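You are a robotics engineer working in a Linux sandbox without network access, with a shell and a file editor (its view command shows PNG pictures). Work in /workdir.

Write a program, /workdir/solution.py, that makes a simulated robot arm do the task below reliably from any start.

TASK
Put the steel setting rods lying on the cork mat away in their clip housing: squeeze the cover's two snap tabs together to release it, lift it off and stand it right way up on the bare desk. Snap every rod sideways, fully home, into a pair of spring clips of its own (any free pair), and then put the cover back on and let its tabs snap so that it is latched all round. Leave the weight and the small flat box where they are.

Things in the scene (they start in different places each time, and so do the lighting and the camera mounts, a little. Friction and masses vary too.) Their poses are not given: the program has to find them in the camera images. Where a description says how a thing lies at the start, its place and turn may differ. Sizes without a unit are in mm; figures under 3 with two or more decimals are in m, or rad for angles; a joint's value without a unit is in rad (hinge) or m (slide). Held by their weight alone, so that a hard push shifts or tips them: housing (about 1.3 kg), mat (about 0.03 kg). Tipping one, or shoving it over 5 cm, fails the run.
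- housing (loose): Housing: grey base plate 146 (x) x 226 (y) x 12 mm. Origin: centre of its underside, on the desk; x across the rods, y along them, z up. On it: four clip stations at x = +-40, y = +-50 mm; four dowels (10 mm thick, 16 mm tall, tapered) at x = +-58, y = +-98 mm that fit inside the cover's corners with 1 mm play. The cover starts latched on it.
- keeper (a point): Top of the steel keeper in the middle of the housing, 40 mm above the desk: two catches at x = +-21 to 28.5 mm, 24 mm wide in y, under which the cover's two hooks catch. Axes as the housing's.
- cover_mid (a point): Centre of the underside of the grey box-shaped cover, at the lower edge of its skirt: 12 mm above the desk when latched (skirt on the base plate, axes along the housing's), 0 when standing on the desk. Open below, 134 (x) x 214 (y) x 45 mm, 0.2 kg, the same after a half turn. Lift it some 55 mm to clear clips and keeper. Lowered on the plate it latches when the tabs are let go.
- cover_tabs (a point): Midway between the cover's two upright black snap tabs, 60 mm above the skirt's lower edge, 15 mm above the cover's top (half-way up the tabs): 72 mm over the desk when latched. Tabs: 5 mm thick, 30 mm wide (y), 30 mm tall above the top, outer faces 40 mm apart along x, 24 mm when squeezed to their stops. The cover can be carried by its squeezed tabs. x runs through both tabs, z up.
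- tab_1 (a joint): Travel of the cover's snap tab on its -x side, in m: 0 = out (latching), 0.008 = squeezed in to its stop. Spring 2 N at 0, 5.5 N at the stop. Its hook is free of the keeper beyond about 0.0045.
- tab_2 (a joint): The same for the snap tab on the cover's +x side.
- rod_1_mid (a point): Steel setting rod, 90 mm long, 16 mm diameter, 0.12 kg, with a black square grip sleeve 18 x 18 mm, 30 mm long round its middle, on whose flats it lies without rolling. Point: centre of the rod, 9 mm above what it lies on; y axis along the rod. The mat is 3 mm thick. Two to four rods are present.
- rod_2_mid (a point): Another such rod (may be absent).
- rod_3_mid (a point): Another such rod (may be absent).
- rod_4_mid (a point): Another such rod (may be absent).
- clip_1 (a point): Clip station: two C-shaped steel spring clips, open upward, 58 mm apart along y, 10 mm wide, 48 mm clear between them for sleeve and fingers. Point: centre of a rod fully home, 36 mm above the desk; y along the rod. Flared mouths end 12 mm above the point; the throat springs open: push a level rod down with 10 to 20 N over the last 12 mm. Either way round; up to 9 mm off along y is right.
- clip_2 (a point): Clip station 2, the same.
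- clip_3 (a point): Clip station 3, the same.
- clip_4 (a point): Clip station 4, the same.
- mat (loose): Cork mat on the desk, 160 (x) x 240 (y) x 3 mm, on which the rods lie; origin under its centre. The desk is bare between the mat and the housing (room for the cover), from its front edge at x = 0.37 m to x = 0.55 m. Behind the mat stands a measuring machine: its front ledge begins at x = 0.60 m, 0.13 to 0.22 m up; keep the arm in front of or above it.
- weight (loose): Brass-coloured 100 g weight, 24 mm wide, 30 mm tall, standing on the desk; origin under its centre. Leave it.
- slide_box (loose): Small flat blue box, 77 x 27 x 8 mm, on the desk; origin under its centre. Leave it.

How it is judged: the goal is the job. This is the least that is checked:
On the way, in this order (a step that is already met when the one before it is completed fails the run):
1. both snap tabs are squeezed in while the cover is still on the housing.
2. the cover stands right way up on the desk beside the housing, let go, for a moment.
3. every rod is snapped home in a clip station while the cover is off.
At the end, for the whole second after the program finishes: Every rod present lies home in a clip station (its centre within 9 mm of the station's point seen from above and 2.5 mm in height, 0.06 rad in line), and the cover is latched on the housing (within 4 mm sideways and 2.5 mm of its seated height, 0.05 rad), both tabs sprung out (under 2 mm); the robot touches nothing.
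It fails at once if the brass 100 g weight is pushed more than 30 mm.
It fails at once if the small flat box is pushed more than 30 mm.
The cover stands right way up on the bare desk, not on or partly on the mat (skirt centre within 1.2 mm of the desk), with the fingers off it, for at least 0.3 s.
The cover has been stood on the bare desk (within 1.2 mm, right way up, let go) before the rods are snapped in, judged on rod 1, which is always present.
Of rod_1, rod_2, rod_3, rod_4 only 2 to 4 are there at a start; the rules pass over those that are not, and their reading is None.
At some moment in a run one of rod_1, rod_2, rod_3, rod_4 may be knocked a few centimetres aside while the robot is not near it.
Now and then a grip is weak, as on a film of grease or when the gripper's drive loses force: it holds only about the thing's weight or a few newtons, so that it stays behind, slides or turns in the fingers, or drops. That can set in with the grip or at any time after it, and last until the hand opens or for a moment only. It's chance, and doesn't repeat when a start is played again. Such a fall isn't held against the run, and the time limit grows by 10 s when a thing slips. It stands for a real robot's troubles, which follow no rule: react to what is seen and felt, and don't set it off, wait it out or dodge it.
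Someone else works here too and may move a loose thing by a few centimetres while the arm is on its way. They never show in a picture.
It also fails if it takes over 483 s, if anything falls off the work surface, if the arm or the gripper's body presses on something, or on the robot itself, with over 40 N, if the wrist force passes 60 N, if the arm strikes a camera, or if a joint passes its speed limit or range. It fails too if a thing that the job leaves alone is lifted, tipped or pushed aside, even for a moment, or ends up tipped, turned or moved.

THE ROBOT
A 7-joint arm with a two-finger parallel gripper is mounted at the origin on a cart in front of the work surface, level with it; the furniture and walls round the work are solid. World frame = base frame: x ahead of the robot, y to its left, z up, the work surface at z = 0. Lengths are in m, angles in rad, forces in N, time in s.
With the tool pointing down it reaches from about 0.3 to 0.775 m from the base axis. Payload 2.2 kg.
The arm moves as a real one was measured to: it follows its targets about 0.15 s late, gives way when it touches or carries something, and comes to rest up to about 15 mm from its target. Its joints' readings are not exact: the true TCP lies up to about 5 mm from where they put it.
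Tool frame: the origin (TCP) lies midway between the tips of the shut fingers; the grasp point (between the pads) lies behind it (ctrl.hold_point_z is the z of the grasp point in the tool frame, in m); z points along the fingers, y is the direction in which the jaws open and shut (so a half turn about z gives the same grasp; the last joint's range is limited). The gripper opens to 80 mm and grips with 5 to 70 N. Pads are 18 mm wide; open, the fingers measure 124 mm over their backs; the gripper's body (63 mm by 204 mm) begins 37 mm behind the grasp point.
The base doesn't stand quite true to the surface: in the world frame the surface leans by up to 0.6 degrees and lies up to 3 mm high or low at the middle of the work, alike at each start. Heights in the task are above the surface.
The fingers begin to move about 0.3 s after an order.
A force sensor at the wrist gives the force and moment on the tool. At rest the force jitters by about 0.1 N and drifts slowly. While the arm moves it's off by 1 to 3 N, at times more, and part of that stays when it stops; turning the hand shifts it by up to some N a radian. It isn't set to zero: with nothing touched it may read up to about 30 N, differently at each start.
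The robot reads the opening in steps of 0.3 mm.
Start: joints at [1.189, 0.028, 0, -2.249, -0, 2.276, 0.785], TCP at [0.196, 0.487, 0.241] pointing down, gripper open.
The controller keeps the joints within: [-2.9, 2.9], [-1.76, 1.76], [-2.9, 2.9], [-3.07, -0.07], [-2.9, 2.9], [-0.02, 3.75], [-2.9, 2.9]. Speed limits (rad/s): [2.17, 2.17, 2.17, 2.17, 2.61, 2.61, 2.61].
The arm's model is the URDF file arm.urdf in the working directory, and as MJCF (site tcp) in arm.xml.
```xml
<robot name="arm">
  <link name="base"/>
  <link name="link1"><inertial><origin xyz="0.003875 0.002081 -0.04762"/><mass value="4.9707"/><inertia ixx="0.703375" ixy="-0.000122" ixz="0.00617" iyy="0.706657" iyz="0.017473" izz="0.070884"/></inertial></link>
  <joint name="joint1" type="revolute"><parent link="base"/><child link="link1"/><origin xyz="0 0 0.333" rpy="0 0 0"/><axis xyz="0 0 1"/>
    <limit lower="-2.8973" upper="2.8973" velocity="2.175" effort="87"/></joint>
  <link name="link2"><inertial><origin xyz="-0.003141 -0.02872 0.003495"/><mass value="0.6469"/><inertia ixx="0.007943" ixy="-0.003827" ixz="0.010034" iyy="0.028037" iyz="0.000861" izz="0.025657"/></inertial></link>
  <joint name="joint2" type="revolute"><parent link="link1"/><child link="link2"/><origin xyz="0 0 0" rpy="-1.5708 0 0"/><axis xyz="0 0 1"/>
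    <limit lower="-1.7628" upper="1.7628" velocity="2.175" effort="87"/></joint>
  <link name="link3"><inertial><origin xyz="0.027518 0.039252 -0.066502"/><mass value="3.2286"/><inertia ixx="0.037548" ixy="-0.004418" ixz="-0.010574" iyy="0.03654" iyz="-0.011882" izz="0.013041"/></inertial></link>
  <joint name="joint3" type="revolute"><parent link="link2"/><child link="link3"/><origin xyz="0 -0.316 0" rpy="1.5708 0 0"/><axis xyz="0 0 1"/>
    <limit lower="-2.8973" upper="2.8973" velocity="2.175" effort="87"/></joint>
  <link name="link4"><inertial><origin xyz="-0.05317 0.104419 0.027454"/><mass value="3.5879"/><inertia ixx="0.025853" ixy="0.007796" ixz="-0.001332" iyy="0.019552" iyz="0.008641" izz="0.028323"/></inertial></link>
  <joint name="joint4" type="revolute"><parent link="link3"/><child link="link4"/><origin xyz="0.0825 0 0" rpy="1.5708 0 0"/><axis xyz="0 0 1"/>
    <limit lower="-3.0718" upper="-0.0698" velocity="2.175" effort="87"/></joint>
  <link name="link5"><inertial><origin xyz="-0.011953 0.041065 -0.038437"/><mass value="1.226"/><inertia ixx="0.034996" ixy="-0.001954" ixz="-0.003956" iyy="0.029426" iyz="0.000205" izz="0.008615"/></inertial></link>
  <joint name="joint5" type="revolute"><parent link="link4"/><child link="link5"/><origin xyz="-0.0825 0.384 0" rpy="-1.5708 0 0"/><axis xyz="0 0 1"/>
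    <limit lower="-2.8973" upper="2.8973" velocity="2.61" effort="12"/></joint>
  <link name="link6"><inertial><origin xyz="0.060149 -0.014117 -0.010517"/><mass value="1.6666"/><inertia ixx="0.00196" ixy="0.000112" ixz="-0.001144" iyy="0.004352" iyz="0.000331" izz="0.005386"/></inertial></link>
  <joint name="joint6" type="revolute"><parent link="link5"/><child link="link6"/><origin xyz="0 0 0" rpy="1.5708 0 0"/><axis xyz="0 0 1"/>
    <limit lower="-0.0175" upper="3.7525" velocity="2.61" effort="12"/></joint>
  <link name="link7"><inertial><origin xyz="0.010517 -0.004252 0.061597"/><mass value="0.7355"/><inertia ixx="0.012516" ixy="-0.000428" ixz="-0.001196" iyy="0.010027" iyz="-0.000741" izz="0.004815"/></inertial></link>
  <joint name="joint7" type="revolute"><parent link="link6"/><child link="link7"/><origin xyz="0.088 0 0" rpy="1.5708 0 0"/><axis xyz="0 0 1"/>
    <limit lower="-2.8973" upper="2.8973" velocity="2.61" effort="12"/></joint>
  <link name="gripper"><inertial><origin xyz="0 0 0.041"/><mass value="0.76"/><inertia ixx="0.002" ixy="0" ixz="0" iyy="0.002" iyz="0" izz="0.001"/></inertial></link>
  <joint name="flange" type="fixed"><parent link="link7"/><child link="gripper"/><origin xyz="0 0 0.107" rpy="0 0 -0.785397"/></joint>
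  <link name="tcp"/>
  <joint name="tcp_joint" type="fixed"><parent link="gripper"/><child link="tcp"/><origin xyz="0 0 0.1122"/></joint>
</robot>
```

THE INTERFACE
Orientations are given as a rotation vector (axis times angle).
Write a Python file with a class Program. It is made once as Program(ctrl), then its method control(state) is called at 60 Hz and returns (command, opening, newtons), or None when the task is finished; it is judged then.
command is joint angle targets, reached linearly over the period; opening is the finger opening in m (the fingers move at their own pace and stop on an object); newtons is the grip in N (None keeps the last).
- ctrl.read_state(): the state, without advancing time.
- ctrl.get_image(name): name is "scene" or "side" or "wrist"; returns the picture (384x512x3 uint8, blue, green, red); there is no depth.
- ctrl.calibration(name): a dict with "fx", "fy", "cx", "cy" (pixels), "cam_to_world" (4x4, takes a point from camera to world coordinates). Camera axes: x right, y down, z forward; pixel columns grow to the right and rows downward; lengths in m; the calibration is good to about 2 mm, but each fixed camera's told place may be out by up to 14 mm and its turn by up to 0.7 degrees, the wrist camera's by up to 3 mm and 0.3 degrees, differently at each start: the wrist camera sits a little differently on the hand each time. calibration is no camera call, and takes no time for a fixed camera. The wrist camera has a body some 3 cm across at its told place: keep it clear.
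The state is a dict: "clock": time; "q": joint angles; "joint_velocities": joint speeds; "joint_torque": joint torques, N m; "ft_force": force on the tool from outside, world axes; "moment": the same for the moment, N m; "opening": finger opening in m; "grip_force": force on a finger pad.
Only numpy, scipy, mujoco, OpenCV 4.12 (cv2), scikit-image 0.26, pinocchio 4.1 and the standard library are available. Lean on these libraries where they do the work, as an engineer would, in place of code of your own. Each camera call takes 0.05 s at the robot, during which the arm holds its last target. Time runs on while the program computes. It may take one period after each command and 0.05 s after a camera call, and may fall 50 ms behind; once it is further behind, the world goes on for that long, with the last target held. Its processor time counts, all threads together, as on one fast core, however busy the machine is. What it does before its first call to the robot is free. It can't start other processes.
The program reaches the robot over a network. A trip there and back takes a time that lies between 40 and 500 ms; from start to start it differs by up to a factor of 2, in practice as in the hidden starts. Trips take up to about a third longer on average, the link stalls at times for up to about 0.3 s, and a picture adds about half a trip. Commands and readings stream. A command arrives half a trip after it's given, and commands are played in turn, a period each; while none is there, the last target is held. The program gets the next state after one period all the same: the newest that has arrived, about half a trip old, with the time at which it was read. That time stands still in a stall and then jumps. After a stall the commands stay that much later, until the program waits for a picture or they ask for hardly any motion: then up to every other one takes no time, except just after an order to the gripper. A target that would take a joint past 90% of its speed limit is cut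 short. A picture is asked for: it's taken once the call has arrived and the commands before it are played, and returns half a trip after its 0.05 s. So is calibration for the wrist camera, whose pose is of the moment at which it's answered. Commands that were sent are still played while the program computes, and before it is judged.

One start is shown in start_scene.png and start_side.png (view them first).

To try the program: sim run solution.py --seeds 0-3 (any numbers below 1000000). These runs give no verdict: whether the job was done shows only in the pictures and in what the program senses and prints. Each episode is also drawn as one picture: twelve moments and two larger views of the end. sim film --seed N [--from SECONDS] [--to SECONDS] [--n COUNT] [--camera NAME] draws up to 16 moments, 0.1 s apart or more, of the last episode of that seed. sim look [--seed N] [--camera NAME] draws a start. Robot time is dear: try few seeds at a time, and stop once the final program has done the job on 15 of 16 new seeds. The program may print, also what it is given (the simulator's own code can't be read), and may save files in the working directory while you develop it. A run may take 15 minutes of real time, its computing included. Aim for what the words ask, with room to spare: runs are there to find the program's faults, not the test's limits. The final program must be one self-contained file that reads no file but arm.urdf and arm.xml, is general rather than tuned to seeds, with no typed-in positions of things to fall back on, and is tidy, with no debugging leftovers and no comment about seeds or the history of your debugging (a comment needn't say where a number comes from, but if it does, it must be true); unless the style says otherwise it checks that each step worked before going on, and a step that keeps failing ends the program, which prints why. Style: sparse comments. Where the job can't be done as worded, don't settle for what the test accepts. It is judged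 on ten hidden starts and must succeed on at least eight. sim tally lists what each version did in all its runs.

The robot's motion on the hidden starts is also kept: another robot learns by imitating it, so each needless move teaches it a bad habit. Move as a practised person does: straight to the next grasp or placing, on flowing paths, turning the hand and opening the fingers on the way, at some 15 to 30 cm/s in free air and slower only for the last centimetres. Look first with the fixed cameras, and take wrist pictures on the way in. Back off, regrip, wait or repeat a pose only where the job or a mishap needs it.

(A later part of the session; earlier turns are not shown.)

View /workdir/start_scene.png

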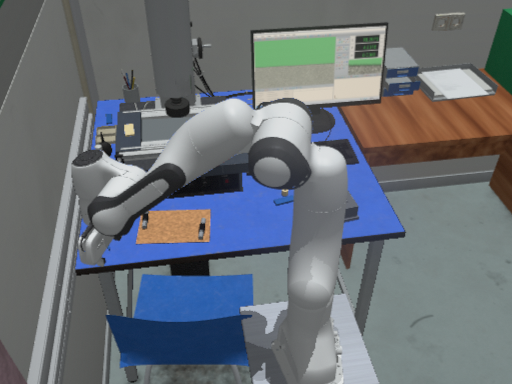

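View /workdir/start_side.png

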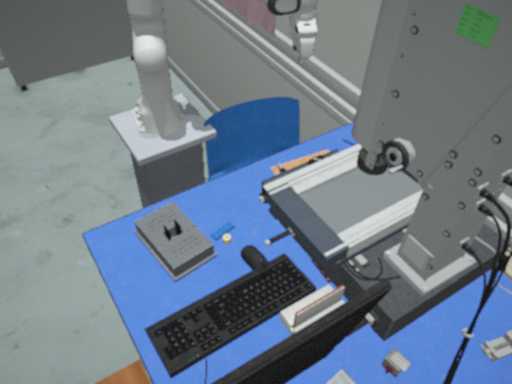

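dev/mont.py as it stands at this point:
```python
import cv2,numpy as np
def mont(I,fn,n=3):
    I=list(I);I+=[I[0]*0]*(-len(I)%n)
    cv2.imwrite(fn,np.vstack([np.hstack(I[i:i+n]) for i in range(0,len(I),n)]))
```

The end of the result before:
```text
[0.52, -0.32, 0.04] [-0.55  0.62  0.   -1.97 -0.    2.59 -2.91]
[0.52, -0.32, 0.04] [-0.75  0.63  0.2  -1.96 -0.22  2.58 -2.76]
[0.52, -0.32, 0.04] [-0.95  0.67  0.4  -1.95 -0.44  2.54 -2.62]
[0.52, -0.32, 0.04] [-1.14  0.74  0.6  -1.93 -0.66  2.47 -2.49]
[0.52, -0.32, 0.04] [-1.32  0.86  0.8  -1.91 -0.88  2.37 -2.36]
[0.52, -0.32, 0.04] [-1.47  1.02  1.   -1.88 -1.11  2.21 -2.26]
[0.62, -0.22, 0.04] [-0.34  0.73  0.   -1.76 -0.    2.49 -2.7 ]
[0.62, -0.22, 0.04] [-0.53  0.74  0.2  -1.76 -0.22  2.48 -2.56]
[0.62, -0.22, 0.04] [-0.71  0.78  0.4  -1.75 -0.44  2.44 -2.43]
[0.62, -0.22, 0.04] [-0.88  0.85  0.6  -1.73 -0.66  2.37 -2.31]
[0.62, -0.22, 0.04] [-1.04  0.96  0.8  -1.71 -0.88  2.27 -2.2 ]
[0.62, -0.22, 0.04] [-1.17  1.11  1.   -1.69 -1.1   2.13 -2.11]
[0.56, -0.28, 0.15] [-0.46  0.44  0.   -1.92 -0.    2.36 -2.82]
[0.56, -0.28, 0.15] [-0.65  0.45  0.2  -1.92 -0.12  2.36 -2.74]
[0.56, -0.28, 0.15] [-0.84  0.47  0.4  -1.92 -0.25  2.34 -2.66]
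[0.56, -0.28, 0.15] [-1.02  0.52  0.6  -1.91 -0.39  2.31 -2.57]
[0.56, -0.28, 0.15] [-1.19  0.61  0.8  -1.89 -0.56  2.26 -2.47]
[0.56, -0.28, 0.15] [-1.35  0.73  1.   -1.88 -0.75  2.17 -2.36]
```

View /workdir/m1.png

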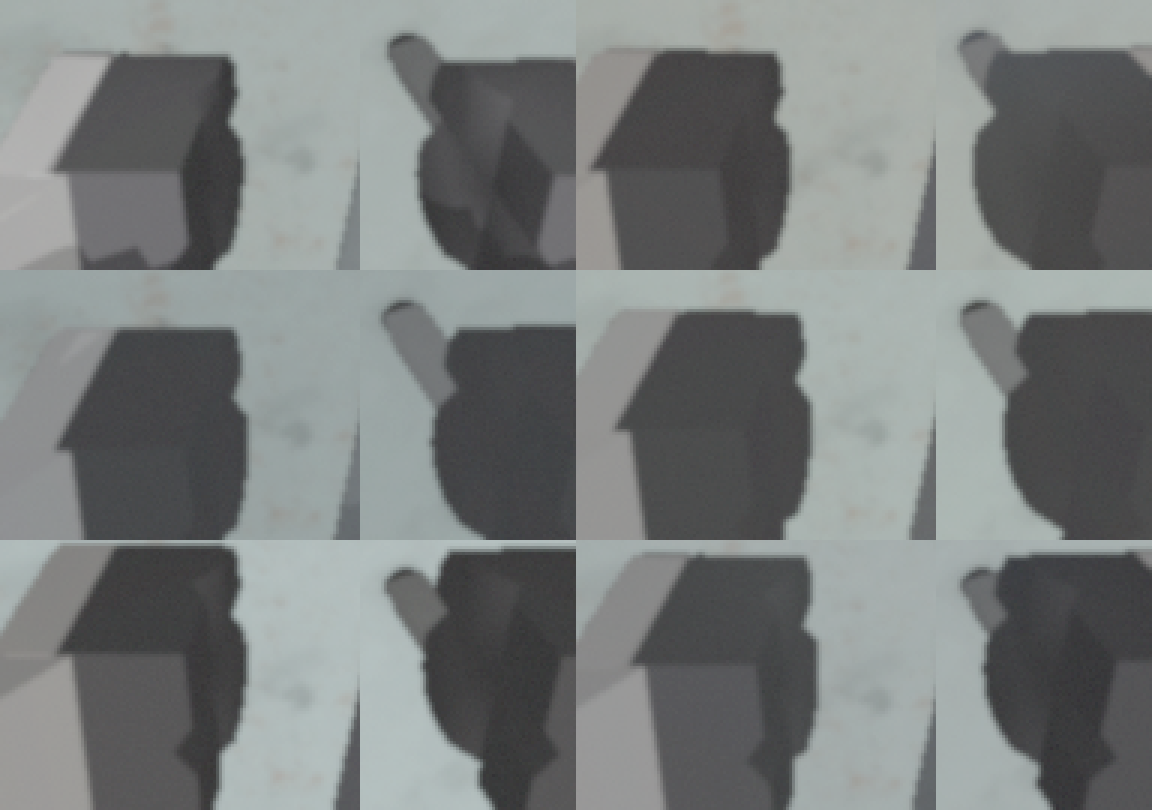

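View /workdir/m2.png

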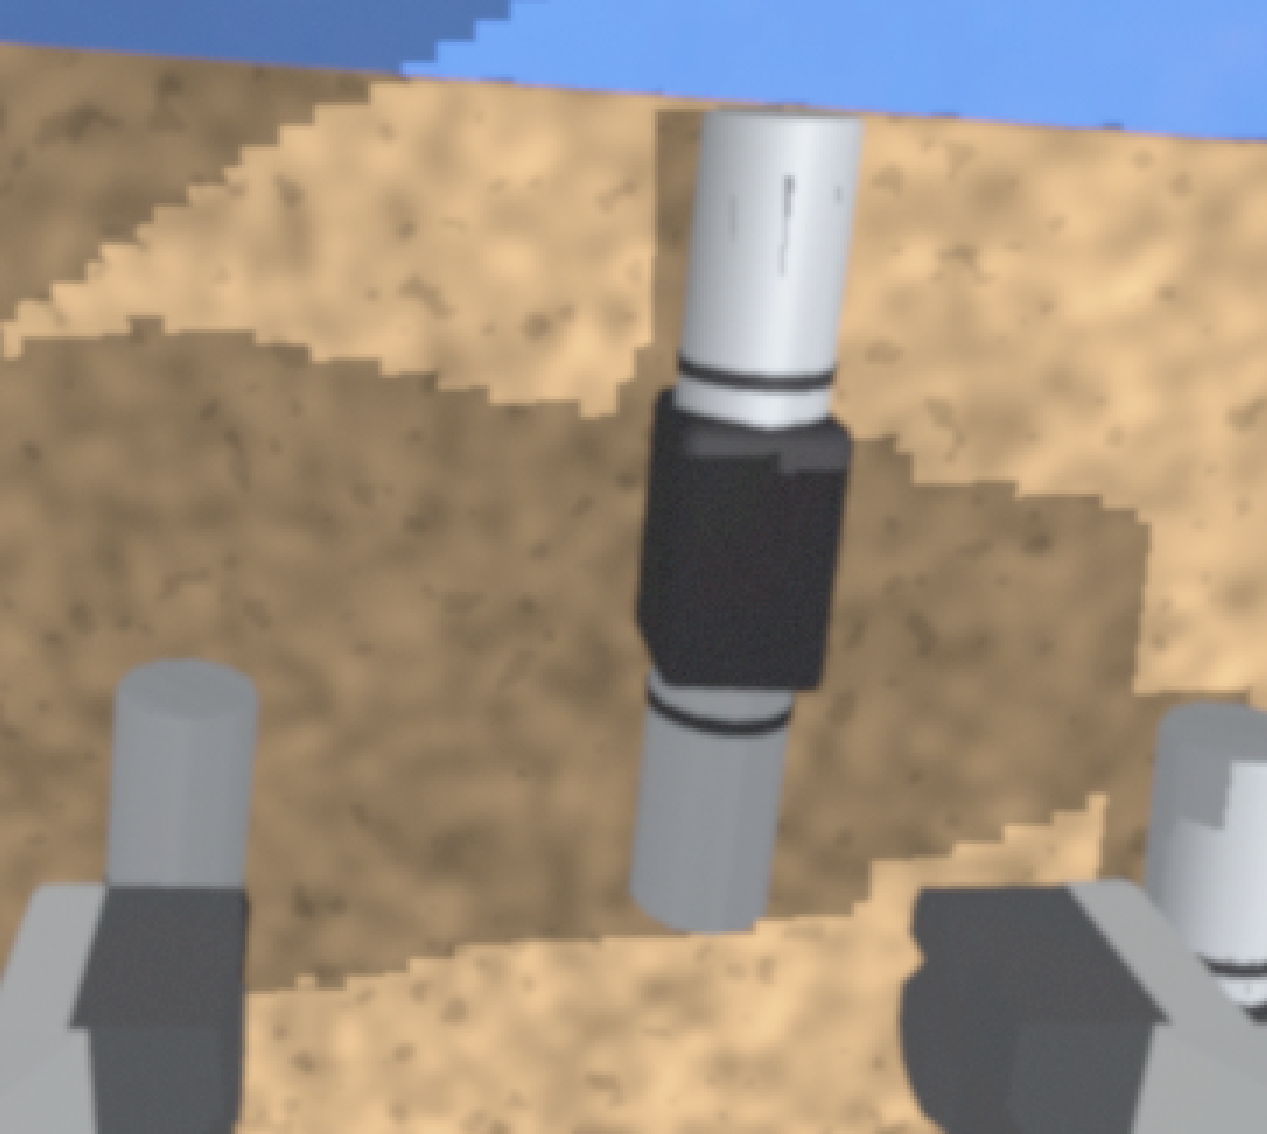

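```bash
cd /workdir; cat > dev/core.py <<'E'
import os

import cv2
import mujoco
import numpy as np
from scipy.optimize import least_squares
from scipy.spatial.transform import Rotation

cv2.setNumThreads(1)
DT = 1 / 60


# ---------------------------------------------------------------- geometry

def frame(xyz=(0, 0, 0), yaw=0.0):
    T = np.eye(4)
    T[:2, :2] = [[np.cos(yaw), -np.sin(yaw)], [np.sin(yaw), np.cos(yaw)]]
    T[:3, 3] = xyz
    return T


def apply(T, points):
    return np.asarray(points) @ T[:3, :3].T + T[:3, 3]


def heading(T):
    return np.arctan2(T[1, 0], T[0, 0])


def wrap(angle, period=2 * np.pi):
    return (angle + period / 2) % period - period / 2


def nudged(T, delta):
    """T shifted by delta[:3] and turned about its own origin by the world rotation vector delta[3:]."""
    out = T.copy()
    out[:3, 3] += delta[:3]
    out[:3, :3] = cv2.Rodrigues(np.asarray(delta[3:], float))[0] @ T[:3, :3]
    return out


DOWN = np.diag([1.0, -1.0, -1.0, 1.0])


def hand_frame(pose):
    """A hand pose is (x, y, z, lean about world x, lean about world y, yaw)."""
    return nudged(frame(pose[:3], pose[5]) @ DOWN, [0, 0, 0, pose[3], pose[4], 0])


def hand_pose(T, near_yaw):
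    axis = np.cross([0, 0, -1], T[:3, 2])
    sine = np.linalg.norm(axis)
    lean = axis * np.arcsin(min(sine, 1)) / max(sine, 1e-9)
    yaw = heading(nudged(T, np.r_[0, 0, 0, -lean]))
    return np.r_[T[:3, 3], lean[:2], near_yaw + wrap(yaw - near_yaw)]


# ---------------------------------------------------------------- arm

class Arm:
    """Kinematics, and the target offsets that cancel the soft servo's lag, friction and give."""

    CART_STIFFNESS = np.array([750, 750, 750, 15, 15, 15.0])
    CART_DAMPING = np.array([37, 37, 37, 2, 2, 2.0])
    JOINT_STIFFNESS = np.array([40, 30, 50, 25, 35, 25, 10.0])
    JOINT_DAMPING = np.array([4, 6, 5, 5, 3, 2, 1.0])
    FRICTION = np.array([0.7, 1.15, 0.7, 0.9, 0.7, 0.88, 0.48])
    BIAS = np.array([0, -1.35, 0, 0.4, 0, 0, 0])
    SOLVED = [0, 1, 3, 4, 5, 6]

    def __init__(self):
        self.model = mujoco.MjModel.from_xml_path("arm.xml")
        self.data = mujoco.MjData(self.model)
        self.flange = self.model.body("gripper").id

    def fk(self, q):
        self.data.qpos[:] = q
        mujoco.mj_kinematics(self.model, self.data)
        mujoco.mj_comPos(self.model, self.data)
        T = np.eye(4)
        T[:3, :3] = self.data.site_xmat[0].reshape(3, 3)
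        T[:3, 3] = self.data.site_xpos[0]
        return T

    def jacobian(self, point):
        J = np.zeros((6, 7))
        mujoco.mj_jac(self.model, self.data, J[:3], J[3:], np.array(point), self.flange)
        return J

    def ik(self, goal, q):
        q = q.copy()
        for _ in range(3):
            T = self.fk(q)
            turn = Rotation.from_matrix(goal[:3, :3] @ T[:3, :3].T).as_rotvec()
            J = self.jacobian(T[:3, 3])[:, self.SOLVED]
            q[self.SOLVED] += np.linalg.solve(J, np.r_[goal[:3, 3] - T[:3, 3], turn])
        return q

    def target(self, q, speed, acceleration, lift):
        """Joint target that makes the arm follow q while its TCP pulls upward with `lift` newtons."""
        T = self.fk(q)
        J = self.jacobian(self.data.xpos[self.flange])
        stiffness = J.T * self.CART_STIFFNESS @ J + np.diag(self.JOINT_STIFFNESS)
        damping = J.T * self.CART_DAMPING @ J + np.diag(self.JOINT_DAMPING)
        torque = np.zeros(7)
        mujoco.mj_crb(self.model, self.data)
        mujoco.mj_mulM(self.model, self.data, torque, acceleration)
        torque += damping @ speed + self.FRICTION * np.tanh(speed / 0.004) + self.BIAS
        torque += self.jacobian(T[:3, 3])[2] * lift
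        return q + np.linalg.solve(stiffness, torque)


def timed_path(poses, speeds, blend):
    """Poses at 60 Hz along a polyline, its corners and speed changes rounded over `blend` seconds."""
    poses = np.array(poses)
    steps = np.diff(poses, axis=0)
    times = np.maximum(np.linalg.norm(steps[:, :3], axis=1) / speeds, np.linalg.norm(steps[:, 3:], axis=1) / 1.4)
    times = np.r_[0, np.cumsum(times + 1e-6)]
    window = np.hanning(int(blend / DT) + 2)[1:-1]
    clock = np.arange(-blend, times[-1] + blend + 2 * DT, DT)
    return np.column_stack([np.convolve(np.interp(clock, times, column), window / window.sum(), "valid")
                            for column in poses.T])


# ---------------------------------------------------------------- vision

def box(kind, x, y, z):
    """A convex part for outline fitting; sizes are (low, high) or a half width, in mm."""
    x, y, z = [v if isinstance(v, tuple) else (-v, v) for v in (x, y, z)]
    return kind, np.array([(a, b, c) for a in x for b in y for c in z]) / 1000


def cylinder(kind, radius, y):
    turn = np.linspace(0, 2 * np.pi, 16, endpoint=False)
    return kind, np.array([(radius * np.cos(a), b, radius * np.sin(a)) for a in turn for b in y]) / 1000


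def tabs(z, travel=0):
    return [box("black", (s * (15 - travel), s * (20 - travel)), 15, (z + 45, z + 75)) for s in (-1, 1)]


PLATE = [box("grey", 73, 113, (0, 12))]
COVER = [box("grey", 67, 107, (0, 45))] + tabs(0)
CLOSED = PLATE + [box("grey", 67, 107, (12, 57))] + tabs(12)
MAT = [box("cork", 80, 120, (2.9, 3))]
ROD = [box("black", 9, 15, 9), cylinder("grey", 8, (-45, -15)), cylinder("grey", 8, (15, 45))]


def ramp(value, low, high):
    return np.clip((value - low) / (high - low), 0, 1)


class View:
    """One picture with its camera, and colour maps that are little affected by shadows."""

    def __init__(self, image, calibration, cam_to_world):
        self.image = image.astype(np.float32)
        self.focal = np.array([calibration["fx"], calibration["fy"]])
        self.centre = np.array([calibration["cx"], calibration["cy"]])
        self.camera = cam_to_world
        blue, green, red = cv2.split(self.image)
        top, low = np.maximum(np.maximum(blue, green), red), np.minimum(np.minimum(blue, green), red)
        self.maps = {"grey": 1 - ramp((top - low) / (top + 20), 0.15, 0.4),
                     "cork": ramp((red - blue) / (top + 20), 0.0, 0.3),
                     "black": 1 - ramp(top, 24, 50)}
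        self.free = np.ones(image.shape[:2], np.float32)

    def local(self, points):
        return (points - self.camera[:3, 3]) @ self.camera[:3, :3]

    def project(self, points):
        p = self.local(points)
        return p[..., :2] / np.maximum(p[..., 2:], 1e-3) * self.focal + self.centre

    def on_level(self, pixel, z):
        ray = self.camera[:3, :3] @ np.r_[(np.asarray(pixel) - self.centre) / self.focal, 1]
        return self.camera[:3, 3] + ray * (z - self.camera[2, 3]) / ray[2]

    def hide(self, points, margin=6):
        hull = cv2.convexHull(np.clip(self.project(points), -3000, 3000).astype(np.int32))
        cv2.fillConvexPoly(self.free, hull, 0)
        cv2.polylines(self.free, [hull], True, 0, 2 * margin)

    @staticmethod
    def sample(layer, pixels):
        return cv2.remap(layer, pixels.astype(np.float32), None, cv2.INTER_LINEAR)

    def outline(self, parts, T, spacing):
        """Points on the parts' outlines: (kind, points in the thing's frame, outward image normals)."""
        pixels = [self.project(apply(T, corners)).astype(np.float32) for _, corners in parts]
        hulls = [cv2.convexHull(p, returnPoints=False).ravel() for p in pixels]
        out = []
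        for i, (kind, corners) in enumerate(parts):
            a, b = hulls[i], np.roll(hulls[i], -1)
            side = pixels[i][b] - pixels[i][a]
            length = np.linalg.norm(side, axis=1) + 1e-6
            ends = np.cumsum(length)
            along = np.linspace(0, ends[-1], int(np.clip(ends[-1] / spacing, 8, 300)), endpoint=False) + 1e-3
            k = np.minimum(np.searchsorted(ends, along), len(a) - 1)
            share = 1 - (ends[k] - along) / length[k]
            points = corners[a[k]] + share[:, None] * (corners[b[k]] - corners[a[k]])
            normals = (side / length[:, None])[k][:, ::-1] * [1, -1]
            keep = np.ones(len(k), bool)
            at = self.project(apply(T, points)) + normals
            for j, (other, _) in enumerate(parts):
                if j != i and (kind != "black" or other == "black"):
                    hull = pixels[j][hulls[j]]
                    edge, to = np.roll(hull, -1, axis=0) - hull, at[:, None] - hull
                    keep &= (edge[:, 0] * to[..., 1] - edge[:, 1] * to[..., 0] < 0).any(axis=1)
            if keep.any():
                out.append((kind, points[keep], normals[keep]))
        return out

    def search(self, parts, guess, reach, yaws, step):
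        """Grid search round `guess` for the pose whose outline best parts the thing's colour from the rest."""
        span = np.arange(-reach, reach + 1e-9, step)
        shifts = np.array([(x, y, 0) for x in span for y in span])
        scale = self.focal[0] / self.local(guess[:3, 3])[2]
        best = (-np.inf, guess)
        for yaw in yaws:
            T = nudged(guess, [0, 0, 0, 0, 0, yaw])
            score, count = 0, 0
            for kind, points, normals in self.outline(parts, T, max(3, 2 * step * scale)):
                at = self.project(apply(T, points) + shifts[:, None])
                inner, outer = at - normals * 0.6 * step * scale, at + normals * 0.6 * step * scale
                seen = self.sample(self.free, inner) * self.sample(self.free, outer)
                score += (seen * (self.sample(self.maps[kind], inner) - self.sample(self.maps[kind], outer))).sum(1)
                count += len(points)
            k = np.argmax(score)
            if score[k] / count > best[0]:
                best = (score[k] / count, nudged(T, np.r_[shifts[k], 0, 0, 0]))
        return best

    def edges(self, kind, at, normals, reach):
        """Sub-pixel offset along each normal to the edge of the colour; whether seen; whether found."""
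        offsets = np.arange(-reach - 3, reach + 4)
        line = at[:, None] + offsets[:, None] * normals[:, None]
        colour, free = self.sample(self.image, line), self.sample(self.free, line) > 0.99
        level = self.sample(self.maps[kind], line)
        drop = (level[:, :-6] + level[:, 1:-5] + level[:, 2:-4] - level[:, 4:-2] - level[:, 5:-1] - level[:, 6:]) / 3
        drop *= free[:, :-6] & free[:, 6:]
        k = np.argmax(drop * (1 - 0.3 * np.abs(offsets[3:-3]) / reach), axis=1)
        rows = np.arange(len(k))
        profile = colour[rows[:, None], k[:, None] + np.arange(7)]
        change = profile[:, 0] - profile[:, 6]
        inside = np.einsum("ijk,ik->ij", profile - profile[:, 6:], change) / ((change ** 2).sum(1)[:, None] + 1)
        shift = offsets[k] + np.clip(inside, 0, 1).sum(1) - 0.5
        return shift, free[:, reach] & free[:, reach + 6], drop[rows, k] > 0.35

    def fit(self, parts, guess, height=0.01, tilt=0.01, reaches=(12, 6, 3), spacing=4):
        """Pose that lays the outline on the picture's edges, and the share of it that matches."""
        slack = np.array([0.03, 0.03, height, tilt, tilt, 0.3])
        delta, quality = np.zeros(6), 0.0
        for reach in reaches:
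            T = nudged(guess, delta)
            rows, seen = [], 0
            for kind, points, normals in self.outline(parts, T, spacing):
                at = self.project(apply(T, points))
                shift, visible, found = self.edges(kind, at, normals, reach)
                rows.append(np.column_stack([points, normals, (at * normals).sum(1) + shift])[visible & found])
                seen += visible.sum()
            rows = np.vstack(rows)
            if len(rows) < 12:
                return guess, 0.0

            def residuals(x):
                at = self.project(apply(nudged(guess, x * slack), rows[:, :3]))
                return np.r_[(at * rows[:, 3:5]).sum(1) - rows[:, 5], x]

            result = least_squares(residuals, delta / slack, loss="cauchy", f_scale=reach / 4, max_nfev=8)
            delta = result.x * slack
            quality = (np.abs(result.fun[:-6]) < 1.2).sum() / seen
        return nudged(guess, delta), quality
E
cat > dev/viz.py <<'E'
import cv2,numpy as np
def draw(v,items,s=2,g=.7):
    im=cv2.resize((255*(v.image/255)**g).astype('u1'),None,fx=s,fy=s,interpolation=cv2.INTER_CUBIC)
    m=cv2.resize(v.free,None,fx=s,fy=s)<.5;im[m]=im[m]*[.8,.8,1]
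    for parts,T in items:
        for kind,p,n in v.outline(parts,T,4):
            for u in v.project(p@T[:3,:3].T+T[:3,3]):
                if abs(u).max()<2000: cv2.circle(im,tuple(np.round((u+.5)*s-.5).astype(int)),1,(0,0,255) if kind=='black' else (0,255,0),-1)
    return im
E
cat > dev/t1.py <<'E'
import sys,pickle,glob,time;sys.path.insert(0,'dev')
from core import *;from viz import *;from mont import *
np.set_printoptions(precision=1,suppress=True)
def show(T,q): print(T[:3,3]*1e3,T[:2,2]*1e3,round(heading(T),4),round(q,2))
I=[]
for f in sorted(glob.glob('d/p0*')):
    D=pickle.load(open(f,'rb'));i,c=D['side'];v=View(i,c,c['cam_to_world']);t=time.time()
    s,T=v.search(CLOSED,frame((.55,-.1,0)),.3,np.arange(0,np.pi,.2),.012);t1=time.time()
    T,q=v.fit(CLOSED,T,1e-4,1e-4,(6,3,2),2);show(T,q);print(s,t1-t,time.time()-t1)
    I.append(draw(v,[(CLOSED,T)],3)[500:1000,200:700])
mont(I,'m1.png')
l,P=pickle.load(open('d/p1.pkl','rb'));I=[];A=Arm()
for n,i,c,st in P:
    if n!='wrist':continue
    v=View(i,c,c['cam_to_world']);v.free[305:]=0;t=time.time()
    if st['clock']<26:
        s,T=v.search(CLOSED,frame((.58,-.28,0),np.pi/2-.3),.05,np.arange(-.2,.21,.07),.005);T,q=v.fit(CLOSED,T);M=CLOSED
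    else:
        s,T=v.search(MAT,frame((.48,.3,0),0),.05,np.arange(-.2,.21,.07),.005);T,q=v.fit(MAT,T);M=MAT
    show(T,q);print(s,time.time()-t);I.append(draw(v,[(M,T)],1))
mont(I,'m2.png')
E
python3 dev/t1.py
```

View /workdir/m1.png

View /workdir/m2.png

```text
[ 565.  -294.5   -0. ] [-0. -0.] 1.3272 0.73
0.42131844 0.20667648315429688 0.02687358856201172
[ 577.1 -239.1   -0. ] [-0. -0.] 1.8338 0.89
0.68316644 0.23439645767211914 0.0233917236328125
[ 543.7 -300.6    0. ] [-0. -0.] 1.2775 0.81
0.37000957 0.2738535404205322 0.020552635192871094
[ 540.4 -262.5   -0. ] [-0. -0.] 1.6057 0.69
0.5250539 0.2234337329864502 0.021059751510620117
[ 580.  -288.1   -0. ] [-0. -0.] 1.4493 0.82
0.5005221 0.26386451721191406 0.026055335998535156
[ 545.7 -295.2   -0. ] [-0. -0.] 1.3205 0.79
0.47412002 0.2588646411895752 0.024081945419311523
[ 550.9 -316.3    0.9] [-4.2 19.2] 1.2966 0.91
0.5916646 0.07412385940551758
[ 551.3 -314.2    0.7] [-7.4 17.9] 1.2995 0.86
0.4218879 0.07529306411743164
[ 550.5 -311.9    0.7] [-0.5 12.5] 1.3027 0.8
0.27181298 0.06854128837585449
[ 552.5 -309.7   -1.9] [-31.4  -7.5] 1.2991 0.68
0.17502166 0.10152649879455566
[ 550.3 -311.8    0.8] [-0.3 13.5] 1.3 0.8
0.22047338 0.06893086433410645
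[500.2 291.2   1.8] [-26.5  11. ] -0.0972 0.93
0.6943225 0.04501986503601074
[498.1 292.2   1.6] [-25.8  -0.2] -0.0946 0.96
0.38524586 0.04852938652038574
[499.2 319.4  -0.1] [-1.9  0.3] -0.0935 0.69
0.24284057 0.04725313186645508
```

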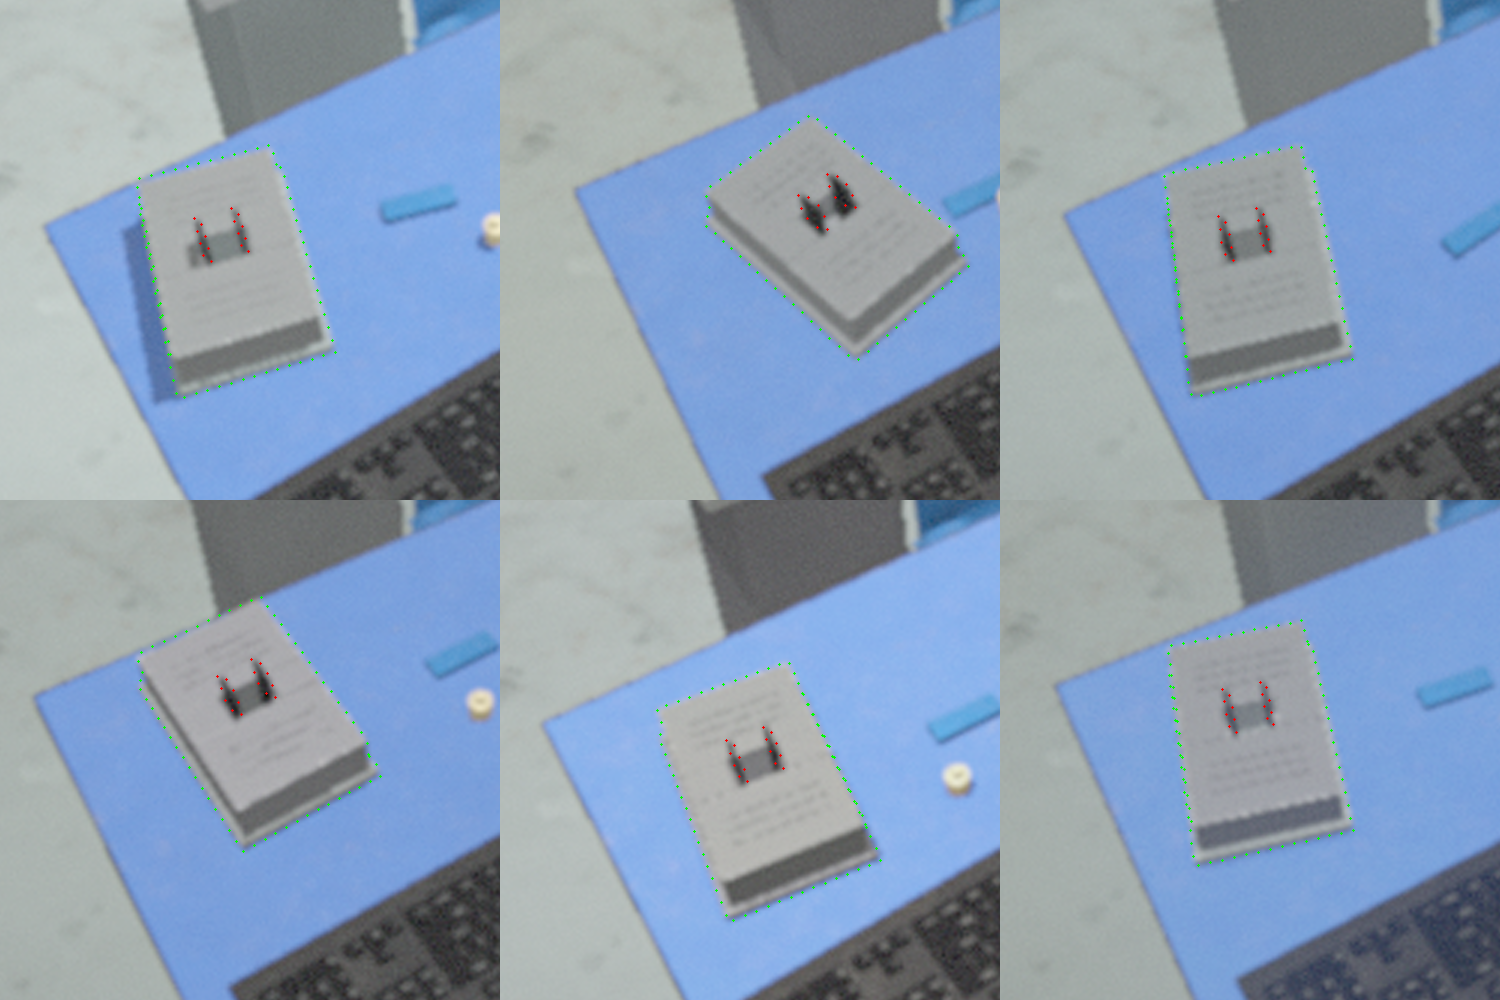

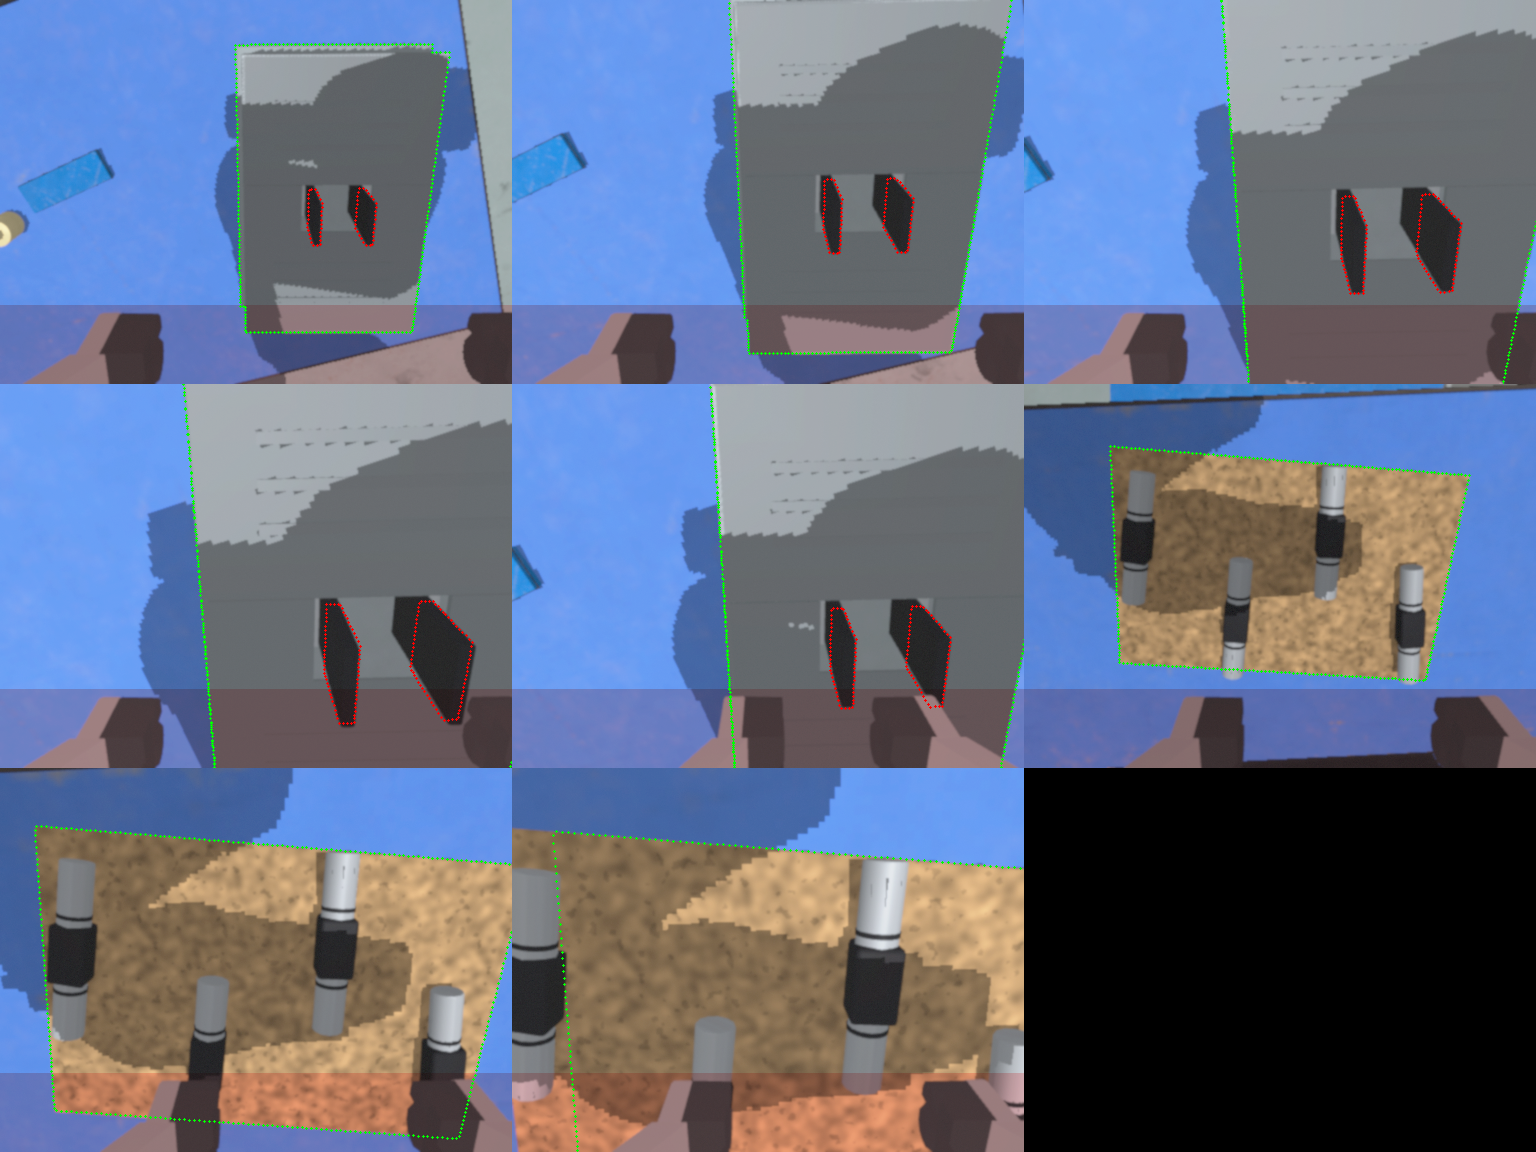

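```bash
cd /workdir; cat > dev/p2.py <<'E'
import pickle,time
exec(open('/workdir/dev/core.py').read())
np.set_printoptions(precision=1,suppress=True)
class Program:
    def __init__(s,c):
        s.arm=Arm();s.c=c;s.st=c.read_state();s.q=s.st['q'].copy();s.u=s.q.copy();s.pose=hand_pose(s.arm.fk(s.q),0);s.o=.08;s.f=30;s.lift=0
        s.log=[];s.pics=[];s.g=s.run()
    def control(s,st):
        s.st=st
        try: next(s.g)
        except StopIteration:
            fn='/workdir/d/p2_%d.pkl'%(time.time_ns()%100000);print(fn);pickle.dump((s.log,s.pics),open(fn,'wb'));return None
        s.log.append((st,s.q.copy(),s.u.copy()))
        return s.u,s.o,s.f
    def go(s,P,v=.25,b=.5,w=.1):
        s.q=s.st['q'].copy();s.pose=hand_pose(s.arm.fk(s.q),s.pose[5]);vel=np.zeros(7)
        for p in timed_path([s.pose]+P,v,b):
            q=s.arm.ik(hand_frame(p),s.q);v2=(q-s.q)/DT;s.u=s.arm.target(q,v2,(v2-vel)/DT,s.lift);s.q=q;vel=v2;s.pose=p;yield
        for i in range(int(w*60)): yield
    def pic(s,n='wrist'):
        i=s.c.get_image(n);st=s.st=s.c.read_state();c=s.c.calibration(n);s.pics.append((n,i,c,st))
        if n=='wrist':print(round(st['clock'],1),(hand_pose(s.arm.fk(st['q']),s.pose[5])-s.pose)*1e3,(st['q']-s.q)*1e3,round(abs(st['joint_velocities']).max(),3),st['ft_force'],round(st['opening'],4))
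        v=View(i,c,c['cam_to_world'])
        if n=='wrist':v.free[305:]=0
        return v
    def run(s):
        v=s.pic('side');s.pic('scene');s.pic()
        _,T=v.search(CLOSED,frame((.55,-.1,0)),.3,np.arange(0,np.pi,.2),.012);T,q=v.fit(CLOSED,T,1e-4,1e-4,(6,3,2),2)
        for y,z,yaw in ((.3,.25,0),(.3,.25,1.57),(.3,.25,3.14),(.3,.17,3.14),(.24,.25,3.14),(.36,.25,3.14)):
            yield from s.go([[.47,y,z,0,0,yaw]]);s.pic()
        x,y=T[:2,3];a=wrap(heading(T)-np.pi/2,np.pi)
        yield from s.go([[.45,0,.25,0,0,a+2],[x,y,.25,0,0,a+1.57]]);s.pic()
        yield from s.go([[x,y,.25,0,0,a-1.57]]);s.pic()
        yield from s.go([[x,y,.25,0,0,a]]);s.pic()
        for z in (.19,.13):
            yield from s.go([[x,y,z,0,0,a]]);v=s.pic()
            _,T=v.search(CLOSED,T,.04,np.arange(-.1,.11,.05),.005);T,q=v.fit(CLOSED,T);print(T[:3,3]*1e3,T[:2,2]*1e3,q)
            x,y,h=apply(T,[0,0,.066]);a=wrap(heading(T)-np.pi/2,np.pi)
        s.o=.06
        yield from s.go([[x,y,h+.03,0,0,a],[x,y,h,0,0,a]],np.array([.15,.06]));s.pic()
        s.o=0
        for i in range(60):yield
        s.pic();s.lift=2
        yield from s.go([[x,y,h+.085,0,0,a]],.1);s.pic();s.pic('side')
        yield from s.go([[.46,0,h+.085,0,0,1.57],[.46,0,h+.01,0,0,1.57],[.46,0,h-.017,0,0,1.57]],np.array([.25,.15,.03]));s.pic()
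        s.o=.06;s.lift=0
        for i in range(40):yield
        yield from s.go([[.46,0,.13,0,0,1.57]]);s.pic();s.pic('side');s.pic('scene')
        yield from s.go([[x,y,.22,0,0,a]]);s.pic()
        yield from s.go([[x,y,.15,0,0,a]]);s.pic()
        for dx,dy in((.04,.05),(-.04,.05),(-.04,-.05)):
            p=apply(frame((x,y,0),a),[dy,dx,.11]);yield from s.go([[*p,0,0,a]]);s.pic()
E
sim run dev/p2.py --seeds 1-2
```

```text
seed 1: ran (50.49 s, 0.22 s of it while the program computed)
  peaks (forces smoothed over 0.04 s; joint_speed as a share of its limit): {'wrist_N': 8.31, 'joint_speed': 0.55}; upsets: ['rod_3 knocked at 44.2 s']
  printed:
    1.1 [-0.  0.  0.  0. -0.  0.] [ 0. -0. -0.  0.  0.  0.  0.] 0.002 [ 0.6 -4.5 -2. ] 0.0805
    3.9 [-0.9  0.3 -0.3 -0.5  0.7  1.2] [ 1.2 -0.9 -0.  -1.8  0.  -0.   0.1] 0.001 [-5.  -4.1 -2.2] 0.08
    6.3 [-0.9  0.2 -0.3 -0.5  0.7  8.3] [ 1.2 -0.9  0.  -1.7  0.  -0.  -7. ] 0.001 [ 1.9 -2.9 -2. ] 0.08
    8.7 [-0.9  0.3 -0.3 -0.5  0.7  8.1] [ 1.2 -0.9  0.  -1.7  0.  -0.  -6.9] 0.001 [ 0.2  4.1 -2. ] 0.08
    10.3 [-1.   0.2 -0.1 -2.6  4.1  4. ] [ 1.2  0.2  0.   1.3  0.  -6.  -2.8] 0.002 [ 0.6  4.  -1.9] 0.08
    12.1 [-1.4  0.1 -0.5 -2.4  4.8  2.6] [ 1.3  0.1  0.  -0.1  0.  -5.2 -1.3] 0.002 [ 0.5  3.9 -2.2] 0.08
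    13.8 [-0.8 -0.7 -0.6 -2.4  3.1  2.1] [-0.2 -0.4  0.  -1.2  0.  -3.1 -2.3] 0.001 [ 0.6  4.  -2.1] 0.08
    17.7 [-0.9  0.3 -0.6  1.3  3.   2.4] [-0.1 -0.4 -0.  -1.4  0.1 -2.3 -2.5] 0.001 [ 2.6 -1.6 -2.1] 0.08
    21.2 [-0.9  0.3 -0.6  1.3  3.  -3.1] [-0.1 -0.4 -0.  -1.4  0.  -2.3  2.9] 0.001 [-7.3  1.1 -2.1] 0.08
    23.6 [-0.9  0.3 -0.6  1.3  3.   7.7] [-0.2 -0.4  0.  -1.4  0.  -2.3 -7.8] 0.001 [-3.9 -5.3 -2. ] 0.08
    25.2 [ 0.3 -0.2 -0.6 -0.3 -0.7  3.3] [-0.2  1.4 -0.   0.2  0.   2.  -3.5] 0.003 [-3.7 -5.3 -2.1] 0.08
    [ 576.4 -243.7    0.4] [-6.4 18.5] 0.9078947368421053
    26.7 [ 0.1 -0.4 -0.6 -0.3 -0.8  2. ] [-0.5  1.4 -0.   0.   0.1  2.2 -2.6] 0.001 [-3.9 -5.3 -2.2] 0.08
    [ 576.1 -241.8    0.5] [-5.2 19.3] 0.7927927927927928
    28.7 [-0.4 -1.  -0.2  0.1  0.1  1.4] [-1.7  0.5  0.   0.2  0.1  0.2 -3.2] 0.002 [-3.7 -5.4 -1.9] 0.0601
    30.4 [-0.1 -0.8  0.2  0.  -0.6  1.8] [-1.7 -0.2  0.4  0.2  0.1  0.2 -3.2] 0.002 [-3.8 -4.9 -2. ] 0.0207
    32.5 [ 0.4 -1.  -0.3 -0.2 -0.9  1.8] [-1.4  2.   0.   2.1  0.3  0.7 -3.3] 0.002 [-4.  -5.3 -3.8] 0.0207
    36.7 [ 1.  -0.6  4.8  0.3 -0.   4.9] [ -1.8 -12.5   0.4   0.7   0.4 -13.2  -6.6] 0.001 [ 0.1 -2.9  2.1] 0.0207
    39.0 [ 0.3 -0.6  1.1  0.1  2.6  2.5] [-1.4 -1.5  0.   3.   0.2 -7.1 -4. ] 0.001 [ 2.1 -2.9 -1.7] 0.0601
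    42.3 [-0.1  0.1 -0.3  0.1 -0.5 -0.7] [ 0.  -0.1  0.  -1.1  0.3  1.4  0.5] 0.002 [-3.6 -5.  -1.7] 0.0601
    43.8 [ 0.4 -0.1 -0.3 -0.1 -1.2 -0.7] [0.1 1.1 0.  0.6 0.5 1.7 0.4] 0.002 [-3.6 -5.3 -2.2] 0.0601
    45.5 [-0.1 -0.7 -0.1  0.4 -0.5  1.4] [-1.2  0.4  0.   0.2  0.7  0.5 -3.1] 0.002 [-3.9 -5.6 -1.8] 0.0601
    47.1 [ 0.2 -0.  -0.4  0.3 -0.8  2.7] [-0.1  1.1  0.   0.4  0.8  1.3 -3.3] 0.002 [-3.5 -5.1 -1.7] 0.0601
    48.8 [ 0.6 -0.3 -0.9  0.6  0.1  2.3] [-0.2  3.3  0.1  3.   0.7  0.  -2.9] 0.002 [-3.6 -5.4 -1.8] 0.0601
    /workdir/d/p2_80592.pkl
seed 2: ran (53.88 s, 0.15 s of it while the program computed)
  peaks (forces smoothed over 0.04 s; joint_speed as a share of its limit): {'wrist_N': 6.94, 'joint_speed': 0.55}
  printed:
    1.2 [ 0. -0. -0. -0.  0. -0.] [-0.  0. -0. -0.  0. -0. -0.] 0.002 [-0.2 -1.6 -6.7] 0.0805
    4.1 [-0.9  0.2 -0.3 -0.5  0.7  1.2] [ 1.3 -0.9 -0.1 -1.8  0.  -0.   0. ] 0.003 [-2.1 -2.8 -6.5] 0.08
    6.7 [-0.9  0.2 -0.3 -0.5  0.7  8.3] [ 1.2 -0.9 -0.  -1.7  0.  -0.  -7. ] 0.001 [ 0.1 -1.3 -6.7] 0.08
    9.2 [-0.9  0.2 -0.3 -0.5  0.7  8.1] [ 1.2 -0.9 -0.  -1.8  0.  -0.  -6.9] 0.001 [-1.5  0.9 -6.5] 0.08
    10.9 [-1.   0.2 -0.5 -2.6  4.1  4. ] [ 1.2  1.   0.   1.2  0.  -5.  -2.8] 0.001 [-1.7  0.9 -6.4] 0.08
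    12.8 [-1.4 -0.  -0.2 -2.4  4.8  2.6] [ 1.2 -0.7 -0.  -0.2  0.  -5.9 -1.4] 0.002 [-1.7  1.1 -6.8] 0.08
    14.7 [-0.8 -0.7 -0.6 -2.4  3.1  2.2] [-0.1 -0.4  0.  -1.2  0.  -3.  -2.3] 0.002 [-1.6  1.  -6.6] 0.08
    18.8 [-0.6  0.2 -0.5  0.8  1.5  2.8] [-0.2 -0.4 -0.  -1.5  0.  -0.6 -3. ] 0.002 [-0.  -1.3 -6.5] 0.08
    22.5 [-0.6  0.2 -0.5  0.8  1.5 -3.1] [-0.2 -0.4  0.  -1.5 -0.  -0.6  2.9] 0.002 [-3.7 -0.1 -6.4] 0.08
    25.0 [-0.6  0.2 -0.5  0.8  1.5 10.2] [ -0.2  -0.4  -0.   -1.5   0.   -0.6 -10.4] 0.001 [-2.5 -2.7 -6.5] 0.08
    26.7 [ 0.3 -0.3 -0.3 -0.4 -0.7  3.1] [-0.2  1.1 -0.   0.7  0.   1.2 -3.4] 0.002 [-2.7 -2.9 -6.8] 0.08
    [ 543.2 -312.4   -0.3] [-4.4 23.1] 0.8728070175438597
    28.4 [ 0.4 -0.5 -0.2 -0.4 -0.7  2.3] [-0.4  1.5  0.   1.5  0.   0.8 -2.7] 0.002 [-2.4 -2.7 -6.6] 0.08
    [ 542.7 -309.6   -0.6] [-1.9 20.2] 0.8116591928251121
    30.5 [-0.5 -0.9 -0.3  0.1  0.2  0.4] [-1.7  0.8 -0.   0.4  0.   0.1 -2.1] 0.001 [-2.6 -2.6 -6.7] 0.0601
    32.3 [ 1.   1.2  0.1  1.4 -1.4  3.8] [-1.2  0.2  3.5  0.6  0.   0.1 -2.1] 0.001 [-2.3 -2.3 -6.5] 0.0207
    34.5 [ 1.   0.3 -0.7  1.  -1.1  2.9] [ 0.9  2.7 -0.   2.2  2.1  0.9 -3.5] 0.002 [-2.4 -2.7 -8.7] 0.0207
    39.1 [ 1.1 -0.4  5.2  1.3 -0.9  5.3] [ -1.6 -13.7   0.8   0.1   3.5 -12.9  -9.5] 0.002 [-1.8 -1.  -2.9] 0.0207
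    41.5 [ 0.2 -0.6  0.8  0.4  2.4  2.3] [-1.3 -0.9 -0.   2.7  0.7 -6.  -4.3] 0.002 [-0.1 -1.2 -6.8] 0.0601
    45.2 [ 0.   0.2 -0.3  1.  -1.1 -2. ] [-0.1 -0.  -0.  -1.   1.7  1.4  0.8] 0.002 [-2.7 -2.5 -6.6] 0.0601
    46.9 [ 0.3 -0.2 -0.4 -0.7 -0.5  0. ] [-0.   1.4  0.   0.7 -0.5  1.4  0.3] 0.003 [-2.6 -2.6 -6.8] 0.0601
    48.6 [ 0.1 -0.7 -0.3 -0.5 -1.7  1.8] [-0.9  0.8 -0.  -0.   0.4  2.5 -3. ] 0.002 [-2.4 -2.4 -6.8] 0.0601
    50.3 [ 0.2 -0.1 -0.4  0.  -0.9  3. ] [-0.2  1.   0.2  0.3  0.5  1.4 -3.4] 0.002 [-2.4 -2.5 -6.6] 0.0601
    52.2 [ 0.2 -0.6 -0.7  0.2  0.3  1.8] [-0.6  2.7  0.   2.4  0.  -0.  -2.5] 0.001 [-2.4 -2.5 -6.8] 0.0601
    /workdir/d/p2_18430.pkl
seed 1 drawn, picture: /workdir/pics/film_9_1.png
seed 2 drawn, picture: /workdir/pics/film_9_2.png
2 run
```

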